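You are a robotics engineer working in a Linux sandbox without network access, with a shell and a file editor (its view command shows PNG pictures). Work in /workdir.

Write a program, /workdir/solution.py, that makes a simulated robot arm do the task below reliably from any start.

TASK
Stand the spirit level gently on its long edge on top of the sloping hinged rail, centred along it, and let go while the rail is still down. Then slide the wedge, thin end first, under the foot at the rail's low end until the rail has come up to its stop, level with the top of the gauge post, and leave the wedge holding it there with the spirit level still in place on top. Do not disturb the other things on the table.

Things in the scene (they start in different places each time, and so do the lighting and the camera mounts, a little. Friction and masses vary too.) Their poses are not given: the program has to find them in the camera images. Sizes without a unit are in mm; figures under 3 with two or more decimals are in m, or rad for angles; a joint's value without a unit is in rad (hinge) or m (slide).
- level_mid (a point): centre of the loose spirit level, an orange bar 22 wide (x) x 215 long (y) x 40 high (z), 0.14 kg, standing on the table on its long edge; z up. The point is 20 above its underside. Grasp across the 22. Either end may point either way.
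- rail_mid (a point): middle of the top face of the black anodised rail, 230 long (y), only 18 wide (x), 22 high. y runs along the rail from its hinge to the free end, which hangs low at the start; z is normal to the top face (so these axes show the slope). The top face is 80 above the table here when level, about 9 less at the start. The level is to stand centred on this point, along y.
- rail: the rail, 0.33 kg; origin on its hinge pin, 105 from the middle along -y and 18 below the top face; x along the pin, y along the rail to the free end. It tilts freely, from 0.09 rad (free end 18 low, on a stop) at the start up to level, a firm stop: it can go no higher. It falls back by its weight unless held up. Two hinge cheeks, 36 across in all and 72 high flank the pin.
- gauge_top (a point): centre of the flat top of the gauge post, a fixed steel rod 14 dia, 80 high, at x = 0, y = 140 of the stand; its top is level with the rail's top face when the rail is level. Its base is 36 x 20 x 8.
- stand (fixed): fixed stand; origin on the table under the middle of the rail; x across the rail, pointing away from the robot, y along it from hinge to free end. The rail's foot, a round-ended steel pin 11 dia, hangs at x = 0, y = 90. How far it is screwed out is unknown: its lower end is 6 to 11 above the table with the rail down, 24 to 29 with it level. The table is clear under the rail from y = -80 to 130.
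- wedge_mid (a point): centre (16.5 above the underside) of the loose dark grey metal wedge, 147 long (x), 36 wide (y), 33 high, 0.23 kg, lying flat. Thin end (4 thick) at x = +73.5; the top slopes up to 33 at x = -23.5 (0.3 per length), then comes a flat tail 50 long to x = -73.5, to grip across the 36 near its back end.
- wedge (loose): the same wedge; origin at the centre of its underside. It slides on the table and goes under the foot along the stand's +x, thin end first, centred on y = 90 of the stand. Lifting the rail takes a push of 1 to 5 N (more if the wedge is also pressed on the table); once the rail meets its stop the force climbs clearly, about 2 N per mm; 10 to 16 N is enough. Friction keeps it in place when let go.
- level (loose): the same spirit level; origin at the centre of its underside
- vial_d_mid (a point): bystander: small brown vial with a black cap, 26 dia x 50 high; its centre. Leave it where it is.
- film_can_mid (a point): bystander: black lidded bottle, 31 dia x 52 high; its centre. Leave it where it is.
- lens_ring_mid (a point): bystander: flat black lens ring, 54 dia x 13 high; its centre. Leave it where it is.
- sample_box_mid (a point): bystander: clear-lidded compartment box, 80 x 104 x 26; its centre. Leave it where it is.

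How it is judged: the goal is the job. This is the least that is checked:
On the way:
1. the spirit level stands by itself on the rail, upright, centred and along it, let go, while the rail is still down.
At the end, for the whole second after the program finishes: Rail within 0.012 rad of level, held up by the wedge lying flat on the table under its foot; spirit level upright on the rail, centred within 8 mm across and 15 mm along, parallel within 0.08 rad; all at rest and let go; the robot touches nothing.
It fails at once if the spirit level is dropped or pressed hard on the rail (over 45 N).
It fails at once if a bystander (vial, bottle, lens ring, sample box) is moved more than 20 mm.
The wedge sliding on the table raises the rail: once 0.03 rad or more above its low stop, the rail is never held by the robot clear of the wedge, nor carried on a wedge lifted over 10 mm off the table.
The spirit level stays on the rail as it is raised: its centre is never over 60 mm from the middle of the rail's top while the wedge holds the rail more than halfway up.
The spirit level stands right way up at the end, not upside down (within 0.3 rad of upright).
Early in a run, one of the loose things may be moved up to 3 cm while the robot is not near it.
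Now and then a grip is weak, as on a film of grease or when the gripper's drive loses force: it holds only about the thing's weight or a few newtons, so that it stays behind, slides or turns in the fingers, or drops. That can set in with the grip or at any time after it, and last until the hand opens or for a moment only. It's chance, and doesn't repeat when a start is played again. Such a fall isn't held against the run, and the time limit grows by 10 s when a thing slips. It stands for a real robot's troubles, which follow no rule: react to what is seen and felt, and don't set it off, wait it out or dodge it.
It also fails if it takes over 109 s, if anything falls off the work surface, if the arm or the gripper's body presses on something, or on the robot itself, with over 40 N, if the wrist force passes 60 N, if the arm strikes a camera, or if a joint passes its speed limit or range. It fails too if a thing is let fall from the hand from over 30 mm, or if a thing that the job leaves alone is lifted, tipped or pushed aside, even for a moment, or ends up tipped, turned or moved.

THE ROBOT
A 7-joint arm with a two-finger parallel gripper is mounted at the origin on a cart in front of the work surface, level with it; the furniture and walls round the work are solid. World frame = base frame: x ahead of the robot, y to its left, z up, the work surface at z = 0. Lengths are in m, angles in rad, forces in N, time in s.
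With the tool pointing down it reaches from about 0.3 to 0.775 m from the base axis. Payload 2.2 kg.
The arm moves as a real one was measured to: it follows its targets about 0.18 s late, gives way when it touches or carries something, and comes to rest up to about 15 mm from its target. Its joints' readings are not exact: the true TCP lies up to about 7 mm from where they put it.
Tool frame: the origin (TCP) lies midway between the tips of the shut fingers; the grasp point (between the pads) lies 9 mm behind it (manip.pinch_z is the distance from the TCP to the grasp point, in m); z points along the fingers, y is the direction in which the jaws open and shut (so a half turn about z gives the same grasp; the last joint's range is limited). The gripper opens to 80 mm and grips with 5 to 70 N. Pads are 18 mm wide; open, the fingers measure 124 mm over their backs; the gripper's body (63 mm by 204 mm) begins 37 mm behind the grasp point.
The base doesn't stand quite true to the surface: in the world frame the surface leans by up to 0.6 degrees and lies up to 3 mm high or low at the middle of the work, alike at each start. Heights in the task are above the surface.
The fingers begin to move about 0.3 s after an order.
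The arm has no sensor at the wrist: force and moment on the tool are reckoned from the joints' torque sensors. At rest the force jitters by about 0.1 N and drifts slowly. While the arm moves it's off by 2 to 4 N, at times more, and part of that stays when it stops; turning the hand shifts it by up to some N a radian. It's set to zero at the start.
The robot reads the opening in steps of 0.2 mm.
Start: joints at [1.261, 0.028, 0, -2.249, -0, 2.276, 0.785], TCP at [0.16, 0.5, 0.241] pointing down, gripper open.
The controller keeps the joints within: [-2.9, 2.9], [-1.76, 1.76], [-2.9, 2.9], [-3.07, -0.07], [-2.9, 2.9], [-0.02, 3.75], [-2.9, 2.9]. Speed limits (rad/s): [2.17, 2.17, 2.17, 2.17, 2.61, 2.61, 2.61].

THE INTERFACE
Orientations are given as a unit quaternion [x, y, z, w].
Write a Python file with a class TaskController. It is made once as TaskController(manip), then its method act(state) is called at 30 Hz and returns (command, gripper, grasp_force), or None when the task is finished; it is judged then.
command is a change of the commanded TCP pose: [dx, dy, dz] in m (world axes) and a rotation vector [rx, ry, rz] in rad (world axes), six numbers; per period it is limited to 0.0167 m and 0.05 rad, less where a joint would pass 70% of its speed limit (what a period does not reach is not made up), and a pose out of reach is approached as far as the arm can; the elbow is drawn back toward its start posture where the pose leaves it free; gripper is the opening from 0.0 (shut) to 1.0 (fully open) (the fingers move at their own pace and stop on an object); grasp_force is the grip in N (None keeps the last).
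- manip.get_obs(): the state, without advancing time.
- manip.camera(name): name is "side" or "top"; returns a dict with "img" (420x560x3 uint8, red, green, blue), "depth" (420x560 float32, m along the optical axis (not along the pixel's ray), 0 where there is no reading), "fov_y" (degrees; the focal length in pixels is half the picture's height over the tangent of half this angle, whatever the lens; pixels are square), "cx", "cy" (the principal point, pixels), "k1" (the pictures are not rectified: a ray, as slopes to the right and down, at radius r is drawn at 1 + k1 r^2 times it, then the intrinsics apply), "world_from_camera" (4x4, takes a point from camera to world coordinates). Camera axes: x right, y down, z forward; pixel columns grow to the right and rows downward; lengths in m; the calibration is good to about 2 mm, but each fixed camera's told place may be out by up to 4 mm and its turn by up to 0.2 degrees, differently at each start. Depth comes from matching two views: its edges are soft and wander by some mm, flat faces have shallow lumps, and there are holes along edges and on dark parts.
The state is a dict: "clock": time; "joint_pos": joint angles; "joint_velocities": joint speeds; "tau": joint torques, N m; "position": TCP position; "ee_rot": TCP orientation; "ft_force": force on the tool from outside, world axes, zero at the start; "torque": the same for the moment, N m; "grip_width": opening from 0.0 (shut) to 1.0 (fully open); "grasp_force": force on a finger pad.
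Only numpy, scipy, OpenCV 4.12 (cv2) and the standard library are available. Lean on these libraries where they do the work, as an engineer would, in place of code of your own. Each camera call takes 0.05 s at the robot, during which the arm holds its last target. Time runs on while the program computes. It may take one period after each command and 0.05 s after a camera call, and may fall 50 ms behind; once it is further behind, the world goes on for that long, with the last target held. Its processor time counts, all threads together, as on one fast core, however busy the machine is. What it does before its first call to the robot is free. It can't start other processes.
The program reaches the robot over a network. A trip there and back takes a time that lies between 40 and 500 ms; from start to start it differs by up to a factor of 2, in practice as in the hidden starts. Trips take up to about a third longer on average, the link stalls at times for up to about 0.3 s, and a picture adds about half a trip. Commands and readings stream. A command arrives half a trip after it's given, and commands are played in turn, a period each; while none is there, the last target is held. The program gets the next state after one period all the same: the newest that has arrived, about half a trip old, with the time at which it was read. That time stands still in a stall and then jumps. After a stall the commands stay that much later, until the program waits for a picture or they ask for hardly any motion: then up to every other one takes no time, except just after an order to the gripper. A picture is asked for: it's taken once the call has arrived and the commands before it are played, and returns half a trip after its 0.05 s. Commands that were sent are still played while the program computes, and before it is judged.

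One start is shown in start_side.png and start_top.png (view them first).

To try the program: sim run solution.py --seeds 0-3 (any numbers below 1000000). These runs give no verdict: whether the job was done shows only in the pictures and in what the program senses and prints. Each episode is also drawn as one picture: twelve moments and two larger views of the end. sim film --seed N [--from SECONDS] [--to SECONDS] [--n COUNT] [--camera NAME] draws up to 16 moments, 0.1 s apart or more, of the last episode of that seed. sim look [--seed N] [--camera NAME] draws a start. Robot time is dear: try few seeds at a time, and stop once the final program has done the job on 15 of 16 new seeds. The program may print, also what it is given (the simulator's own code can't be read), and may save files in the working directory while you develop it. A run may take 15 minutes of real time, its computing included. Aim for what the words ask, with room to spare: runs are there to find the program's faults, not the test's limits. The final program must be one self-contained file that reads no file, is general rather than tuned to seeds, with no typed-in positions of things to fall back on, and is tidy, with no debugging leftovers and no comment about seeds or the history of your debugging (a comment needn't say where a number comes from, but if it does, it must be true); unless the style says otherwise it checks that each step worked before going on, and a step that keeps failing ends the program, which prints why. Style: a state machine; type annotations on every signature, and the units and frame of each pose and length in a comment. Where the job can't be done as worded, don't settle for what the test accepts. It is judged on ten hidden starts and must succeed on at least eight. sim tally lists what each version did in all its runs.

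```bash
cd /workdir; ls -la; sim --help; nproc; python3 -c "import sys;print(sys.version)"
```

View /workdir/start_side.png

View /workdir/start_top.png

```text
total 820
drwxr-xr-x  3 agent agent   4096 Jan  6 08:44 .
drwxr-xr-x 23 root  root    4096 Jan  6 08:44 ..
drwxr-xr-x  2 agent agent   4096 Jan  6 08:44 pics
-rw-r--r--  1 agent agent 429767 Jan  1  1970 start_side.png
-rw-r--r--  1 agent agent 395591 Jan  1  1970 start_top.png
usage: sim [-h] {run,look,film,tally} ...

positional arguments:
  {run,look,film,tally}

options:
  -h, --help            show this help message and exit
4
3.13.15 (main, Aug  5 2026, 12:25:43) [GCC 15.3.0]
```

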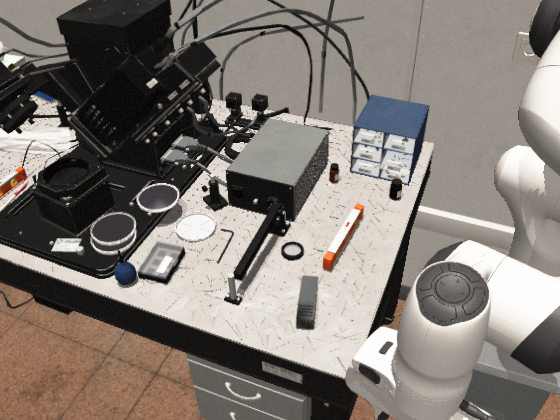

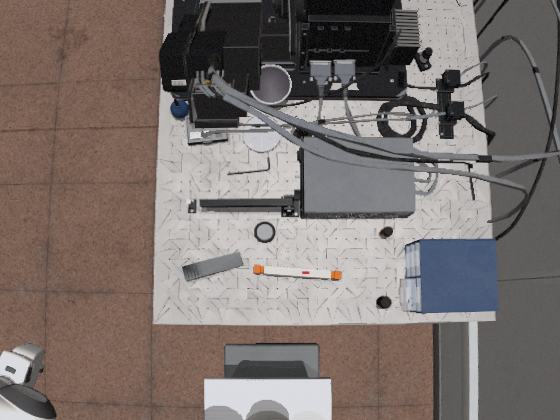

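```bash
cd /workdir; for c in run look film tally; do sim $c --help; done; ls -la pics; python3 -c "import cv2,scipy,numpy;print(cv2.__version__,scipy.__version__,numpy.__version__)"; pip list 2>/dev/null; sim tally
```

```text
usage: sim run [-h] [--seeds SEEDS] [--film] program

positional arguments:
  program

options:
  -h, --help     show this help message and exit
  --seeds SEEDS
  --film
usage: sim look [-h] [--seed SEED] [--camera CAMERA]

options:
  -h, --help       show this help message and exit
  --seed SEED
  --camera CAMERA
usage: sim film [-h] [--seed SEED] [--from START] [--to STOP] [--n N]
                [--camera CAMERA]

options:
  -h, --help       show this help message and exit
  --seed SEED
  --from START
  --to STOP
  --n N
  --camera CAMERA
usage: sim tally [-h] [program]

positional arguments:
  program

options:
  -h, --help  show this help message and exit
total 8
drwxr-xr-x 2 agent agent 4096 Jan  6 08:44 .
drwxr-xr-x 3 agent agent 4096 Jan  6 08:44 ..
4.12.0 1.16.1 2.3.5
no runs yet
```

```bash
cd /workdir; mkdir -p dev data; cat > dev/cap.py <<'E'
import numpy as np, pickle, time, os
class TaskController:
    def __init__(s, manip):
        s.m=manip
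        print([a for a in dir(manip) if not a.startswith('_')], manip.pinch_z)
    def act(s, st):
        print(st)
        out={'st':st,'top':[],'side':[]}
        for i in range(3):
            for n in ('top','side'):
                out[n].append(s.m.camera(n)); print(s.m.get_obs()['clock'])
        pickle.dump(out,open('/workdir/data/cap_%d.pkl'%time.time_ns(),'wb'))
        for n in ('top','side'): print({k:v for k,v in out[n][0].items() if k not in('img','depth')})
        return None
E
time sim run dev/cap.py --seeds 0-5; ls data pics
```

```text
seed 0: ran (3.13 s)
  peaks (forces smoothed over 0.04 s; joint_speed as a share of its limit): {'wrist_N': 0.04, 'joint_speed': 0.0}
  printed:
    ['MotionError', 'camera', 'get_obs', 'pinch_z'] 0.0088
    {'clock': 0.0, 'joint_pos': array([ 1.26089499e+00,  2.66617249e-02,  9.46226322e-05, -2.24793662e+00,
           -2.35614977e-07,  2.27616404e+00,  7.85409108e-01]), 'joint_velocities': array([-0.00184352, -0.0014286 , -0.00106986, -0.00064822,  0.0009996 ,
            0.00276913,  0.00043701]), 'tau': array([-3.53180710e-02, -2.87527132e+01,  2.34577340e-02,  2.07641405e+01,
            4.77946889e-01,  2.22479567e+00,  2.20096102e-01]), 'position': array([0.16017546, 0.50037003, 0.24202892]), 'ee_rot': array([ 8.07739183e-01,  5.89539481e-01,  6.31643568e-04, -4.62475685e-04]), 'ft_force': array([0., 0., 0.]), 'torque': array([-0.00156379, -0.00101152, -0.00235219]), 'grasp_force': 0.0, 'grip_width': 1.0002484472049689}
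    0.2167
    0.525
    0.825
    1.1417
    1.45
    1.75
    {'fov_y': 41.83786795081761, 'cx': 281.61128330614207, 'cy': 212.81424551787558, 'k1': -0.1966223670854329, 'world_from_camera': array([[ 0.00405971, -0.98901475,  0.1477611 ,  0.38636946],
           [-0.99995343, -0.00530876, -0.00805974, -0.00758701],
           [ 0.00875563, -0.1477215 , -0.98899024,  1.373153  ],
           [ 0.        ,  0.        ,  0.        ,  1.        ]])}
    {'fov_y': 41.73871584151374, 'cx': 278.293669933958, 'cy': 209.35503446118796, 'k1': -0.1023815026139439, 'world_from_camera': array([[-0.92567458, -0.23507513,  0.29642244,  0.16756578],
           [-0.37824799,  0.5904356 , -0.71296161,  0.90052621],
           [-0.00741881, -0.77209163, -0.63546792,  0.91974634],
           [ 0.        ,  0.        ,  0.        ,  1.        ]])}
seed 1: ran (4.14 s)
  peaks (forces smoothed over 0.04 s; joint_speed as a share of its limit): {'wrist_N': 0.04, 'joint_speed': 0.0}
  printed:
    ['MotionError', 'camera', 'get_obs', 'pinch_z'] 0.0088
    {'clock': 0.0, 'joint_pos': array([ 1.26090092e+00,  2.66671627e-02,  8.63478220e-05, -2.24794252e+00,
            1.44052934e-06,  2.27617974e+00,  7.85397380e-01]), 'joint_velocities': array([-0.00157098, -0.00073644,  0.00248601,  0.00096414,  0.00123355,
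            0.00135441,  0.00097098]), 'tau': array([ -0.03233726, -28.73053318,   0.03412049,  20.79054337,
             0.49770459,   2.23331436,   0.21974882]), 'position': array([0.16017664, 0.50037024, 0.24202488]), 'ee_rot': array([ 8.07736734e-01,  5.89542834e-01,  6.33092310e-04, -4.64180489e-04]), 'ft_force': array([0., 0., 0.]), 'torque': array([ 0.00232116, -0.00531071,  0.00157123]), 'grasp_force': 0.0, 'grip_width': 1.0002484472049689}
    0.3417
    0.8167
    1.2917
    1.75
    2.2
    2.7083
    {'fov_y': 41.83786795081761, 'cx': 281.61128330614207, 'cy': 212.81424551787558, 'k1': -0.1966223670854329, 'world_from_camera': array([[-0.01922421, -0.99219394,  0.1232137 ,  0.38861247],
           [-0.99974219,  0.01758699, -0.01436161, -0.01905115],
           [ 0.01208254, -0.12345803, -0.99227624,  1.3703263 ],
           [ 0.        ,  0.        ,  0.        ,  1.        ]])}
    {'fov_y': 41.73871584151374, 'cx': 278.293669933958, 'cy': 209.35503446118796, 'k1': -0.1023815026139439, 'world_from_camera': array([[-0.93237586, -0.23314802,  0.27625578,  0.18514658],
           [-0.36148518,  0.60541547, -0.70908432,  0.90587457],
           [-0.00192792, -0.76099547, -0.64875433,  0.94263274],
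           [ 0.        ,  0.        ,  0.        ,  1.        ]])}
seed 2: ran (3.32 s)
  peaks (forces smoothed over 0.04 s; joint_speed as a share of its limit): {'wrist_N': 0.04, 'joint_speed': 0.0}
  printed:
    ['MotionError', 'camera', 'get_obs', 'pinch_z'] 0.0088
    {'clock': 0.0, 'joint_pos': array([ 1.26090891e+00,  2.66673658e-02,  9.01640171e-05, -2.24793717e+00,
           -5.01498971e-06,  2.27618450e+00,  7.85401335e-01]), 'joint_velocities': array([ 1.18209537e-03,  7.19169018e-06,  1.59062676e-03, -2.00697696e-03,
            1.00347136e-03,  4.03425758e-04,  3.94852401e-04]), 'tau': array([-3.57182076e-02, -2.87508919e+01,  9.70657590e-04,  2.07638986e+01,
            4.84023350e-01,  2.22630100e+00,  1.96104874e-01]), 'position': array([0.16017238, 0.50037495, 0.24202752]), 'ee_rot': array([ 8.07733185e-01,  5.89547689e-01,  6.38510764e-04, -4.65161486e-04]), 'ft_force': array([0., 0., 0.]), 'torque': array([ 0.00058458,  0.00304978, -0.00166102]), 'grasp_force': 0.0, 'grip_width': 1.0002484472049689}
    0.2417
    0.5833
    0.9333
    1.2583
    1.5833
    1.925
    {'fov_y': 41.83786795081761, 'cx': 281.61128330614207, 'cy': 212.81424551787558, 'k1': -0.1966223670854329, 'world_from_camera': array([[-2.88627110e-02, -9.89338697e-01,  1.42744131e-01,
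             3.73194286e-01],
           [-9.99583385e-01,  2.85678196e-02, -4.11531420e-03,
            -2.54460552e-02],
           [-6.44898121e-06, -1.42803440e-01, -9.89751068e-01,
             1.39703945e+00],
           [ 0.00000000e+00,  0.00000000e+00,  0.00000000e+00,
             1.00000000e+00]])}
    {'fov_y': 41.73871584151374, 'cx': 278.293669933958, 'cy': 209.35503446118796, 'k1': -0.1023815026139439, 'world_from_camera': array([[-0.92381039, -0.23791296,  0.29995298,  0.18965991],
           [-0.38256234,  0.60403036, -0.6991376 ,  0.89955572],
           [-0.01484681, -0.76062129, -0.64902606,  0.93739629],
           [ 0.        ,  0.        ,  0.        ,  1.        ]])}
seed 3: ran (4.08 s)
  peaks (forces smoothed over 0.04 s; joint_speed as a share of its limit): {'wrist_N': 0.04, 'joint_speed': 0.0}
  printed:
    ['MotionError', 'camera', 'get_obs', 'pinch_z'] 0.0088
    {'clock': 0.0, 'joint_pos': array([ 1.26090315e+00,  2.66662982e-02,  8.42376603e-05, -2.24793784e+00,
            9.42640740e-06,  2.27617661e+00,  7.85403206e-01]), 'joint_velocities': array([ 0.00020923,  0.00037503,  0.00010589, -0.00157303,  0.0001005 ,
           -0.00119433,  0.0001518 ]), 'tau': array([-1.31996789e-02, -2.87414203e+01,  1.25506155e-02,  2.07436426e+01,
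            4.83446709e-01,  2.23917485e+00,  2.24377892e-01]), 'position': array([0.16017614, 0.50037175, 0.24202709]), 'ee_rot': array([ 8.07739939e-01,  5.89538441e-01,  6.32290066e-04, -4.67329204e-04]), 'ft_force': array([0., 0., 0.]), 'torque': array([-0.00154483, -0.0021476 , -0.00328405]), 'grasp_force': 0.0, 'grip_width': 1.0002484472049689}
    0.3083
    0.7917
    1.2417
    1.7
    2.1667
    2.6333
    {'fov_y': 41.83786795081761, 'cx': 281.61128330614207, 'cy': 212.81424551787558, 'k1': -0.1966223670854329, 'world_from_camera': array([[-1.24914406e-02, -9.91360872e-01,  1.30566405e-01,
             3.88666237e-01],
           [-9.99921428e-01,  1.22474352e-02, -2.67167567e-03,
            -2.60270591e-02],
           [ 1.04949113e-03, -1.30589520e-01, -9.91435967e-01,
             1.39234528e+00],
           [ 0.00000000e+00,  0.00000000e+00,  0.00000000e+00,
             1.00000000e+00]])}
    {'fov_y': 41.73871584151374, 'cx': 278.293669933958, 'cy': 209.35503446118796, 'k1': -0.1023815026139439, 'world_from_camera': array([[-0.90504603, -0.29544485,  0.30594774,  0.16725772],
           [-0.42446959,  0.582148  , -0.69349064,  0.89618247],
           [ 0.02678137, -0.75750647, -0.65227809,  0.93381839],
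           [ 0.        ,  0.        ,  0.        ,  1.        ]])}
seed 4: ran (3.2 s)
  peaks (forces smoothed over 0.04 s; joint_speed as a share of its limit): {'wrist_N': 0.04, 'joint_speed': 0.0}
  printed:
    ['MotionError', 'camera', 'get_obs', 'pinch_z'] 0.0088
    {'clock': 0.0, 'joint_pos': array([ 1.26090232e+00,  2.66674125e-02,  8.84884944e-05, -2.24793309e+00,
            2.67825740e-06,  2.27617621e+00,  7.85390330e-01]), 'joint_velocities': array([-0.00051861, -0.00148437, -0.00038195, -0.00020866,  0.00081532,
           -0.00043365,  0.00014697]), 'tau': array([-2.77585127e-02, -2.87688424e+01,  4.44530673e-03,  2.07679661e+01,
            4.73356731e-01,  2.25550058e+00,  1.90731761e-01]), 'position': array([0.16017566, 0.50037373, 0.24202854]), 'ee_rot': array([ 8.07733847e-01,  5.89546785e-01,  6.35082424e-04, -4.66250381e-04]), 'ft_force': array([0., 0., 0.]), 'torque': array([ 0.00609986, -0.00438117,  0.00655055]), 'grasp_force': 0.0, 'grip_width': 1.0002484472049689}
    0.2333
    0.5583
    0.8667
    1.1917
    1.5083
    1.8
    {'fov_y': 41.83786795081761, 'cx': 281.61128330614207, 'cy': 212.81424551787558, 'k1': -0.1966223670854329, 'world_from_camera': array([[-0.03133562, -0.98825742,  0.14955048,  0.39038642],
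           [-0.99944935,  0.0293475 , -0.01548294, -0.02057045],
           [ 0.0109122 , -0.1499533 , -0.98863286,  1.36780377],
           [ 0.        ,  0.        ,  0.        ,  1.        ]])}
    {'fov_y': 41.73871584151374, 'cx': 278.293669933958, 'cy': 209.35503446118796, 'k1': -0.1023815026139439, 'world_from_camera': array([[-0.91205254, -0.27793531,  0.30151639,  0.17425734],
           [-0.4093271 ,  0.57269805, -0.71025929,  0.9078369 ],
           [ 0.02472829, -0.77121262, -0.63609717,  0.94315207],
           [ 0.        ,  0.        ,  0.        ,  1.        ]])}
seed 5: ran (4.24 s)
  peaks (forces smoothed over 0.04 s; joint_speed as a share of its limit): {'wrist_N': 0.04, 'joint_speed': 0.0}
  printed:
    ['MotionError', 'camera', 'get_obs', 'pinch_z'] 0.0088
    {'clock': 0.0, 'joint_pos': array([ 1.26090360e+00,  2.66611210e-02,  8.69456530e-05, -2.24794689e+00,
            3.80542250e-06,  2.27616875e+00,  7.85388532e-01]), 'joint_velocities': array([-0.0008939 , -0.00230883,  0.00104046, -0.00067727,  0.00092204,
           -0.00241097, -0.00093363]), 'tau': array([-1.85072708e-02, -2.87742295e+01,  2.47736708e-02,  2.07334332e+01,
            4.69354289e-01,  2.22079262e+00,  2.29147443e-01]), 'position': array([0.16017365, 0.50036739, 0.24202518]), 'ee_rot': array([ 8.07733614e-01,  5.89547114e-01,  6.28796047e-04, -4.62166936e-04]), 'ft_force': array([0., 0., 0.]), 'torque': array([-0.00051551,  0.00137985,  0.00221192]), 'grasp_force': 0.0, 'grip_width': 1.0002484472049689}
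    0.35
    0.8167
    1.3167
    1.8083
    2.3
    2.8
    {'fov_y': 41.83786795081761, 'cx': 281.61128330614207, 'cy': 212.81424551787558, 'k1': -0.1966223670854329, 'world_from_camera': array([[-0.01835227, -0.98778573,  0.15473381,  0.36424697],
           [-0.99980262,  0.01695272, -0.01035968, -0.01983233],
           [ 0.00760999, -0.15489339, -0.98790188,  1.39728216],
           [ 0.        ,  0.        ,  0.        ,  1.        ]])}
    {'fov_y': 41.73871584151374, 'cx': 278.293669933958, 'cy': 209.35503446118796, 'k1': -0.1023815026139439, 'world_from_camera': array([[-0.93168857, -0.22993138,  0.28122583,  0.1971667 ],
           [-0.36305129,  0.61551139, -0.69952805,  0.89577785],
           [-0.01225425, -0.75384169, -0.65694181,  0.92743992],
           [ 0.        ,  0.        ,  0.        ,  1.        ]])}
6 run
data:
cap_1799225139871954668.pkl
cap_1799225140102761742.pkl
cap_1799225140288897239.pkl
cap_1799225140758383559.pkl
cap_1799225146548869377.pkl
cap_1799225147377582132.pkl

pics:

real	0m16.349s
user	0m0.023s
sys	0m0.005s
```

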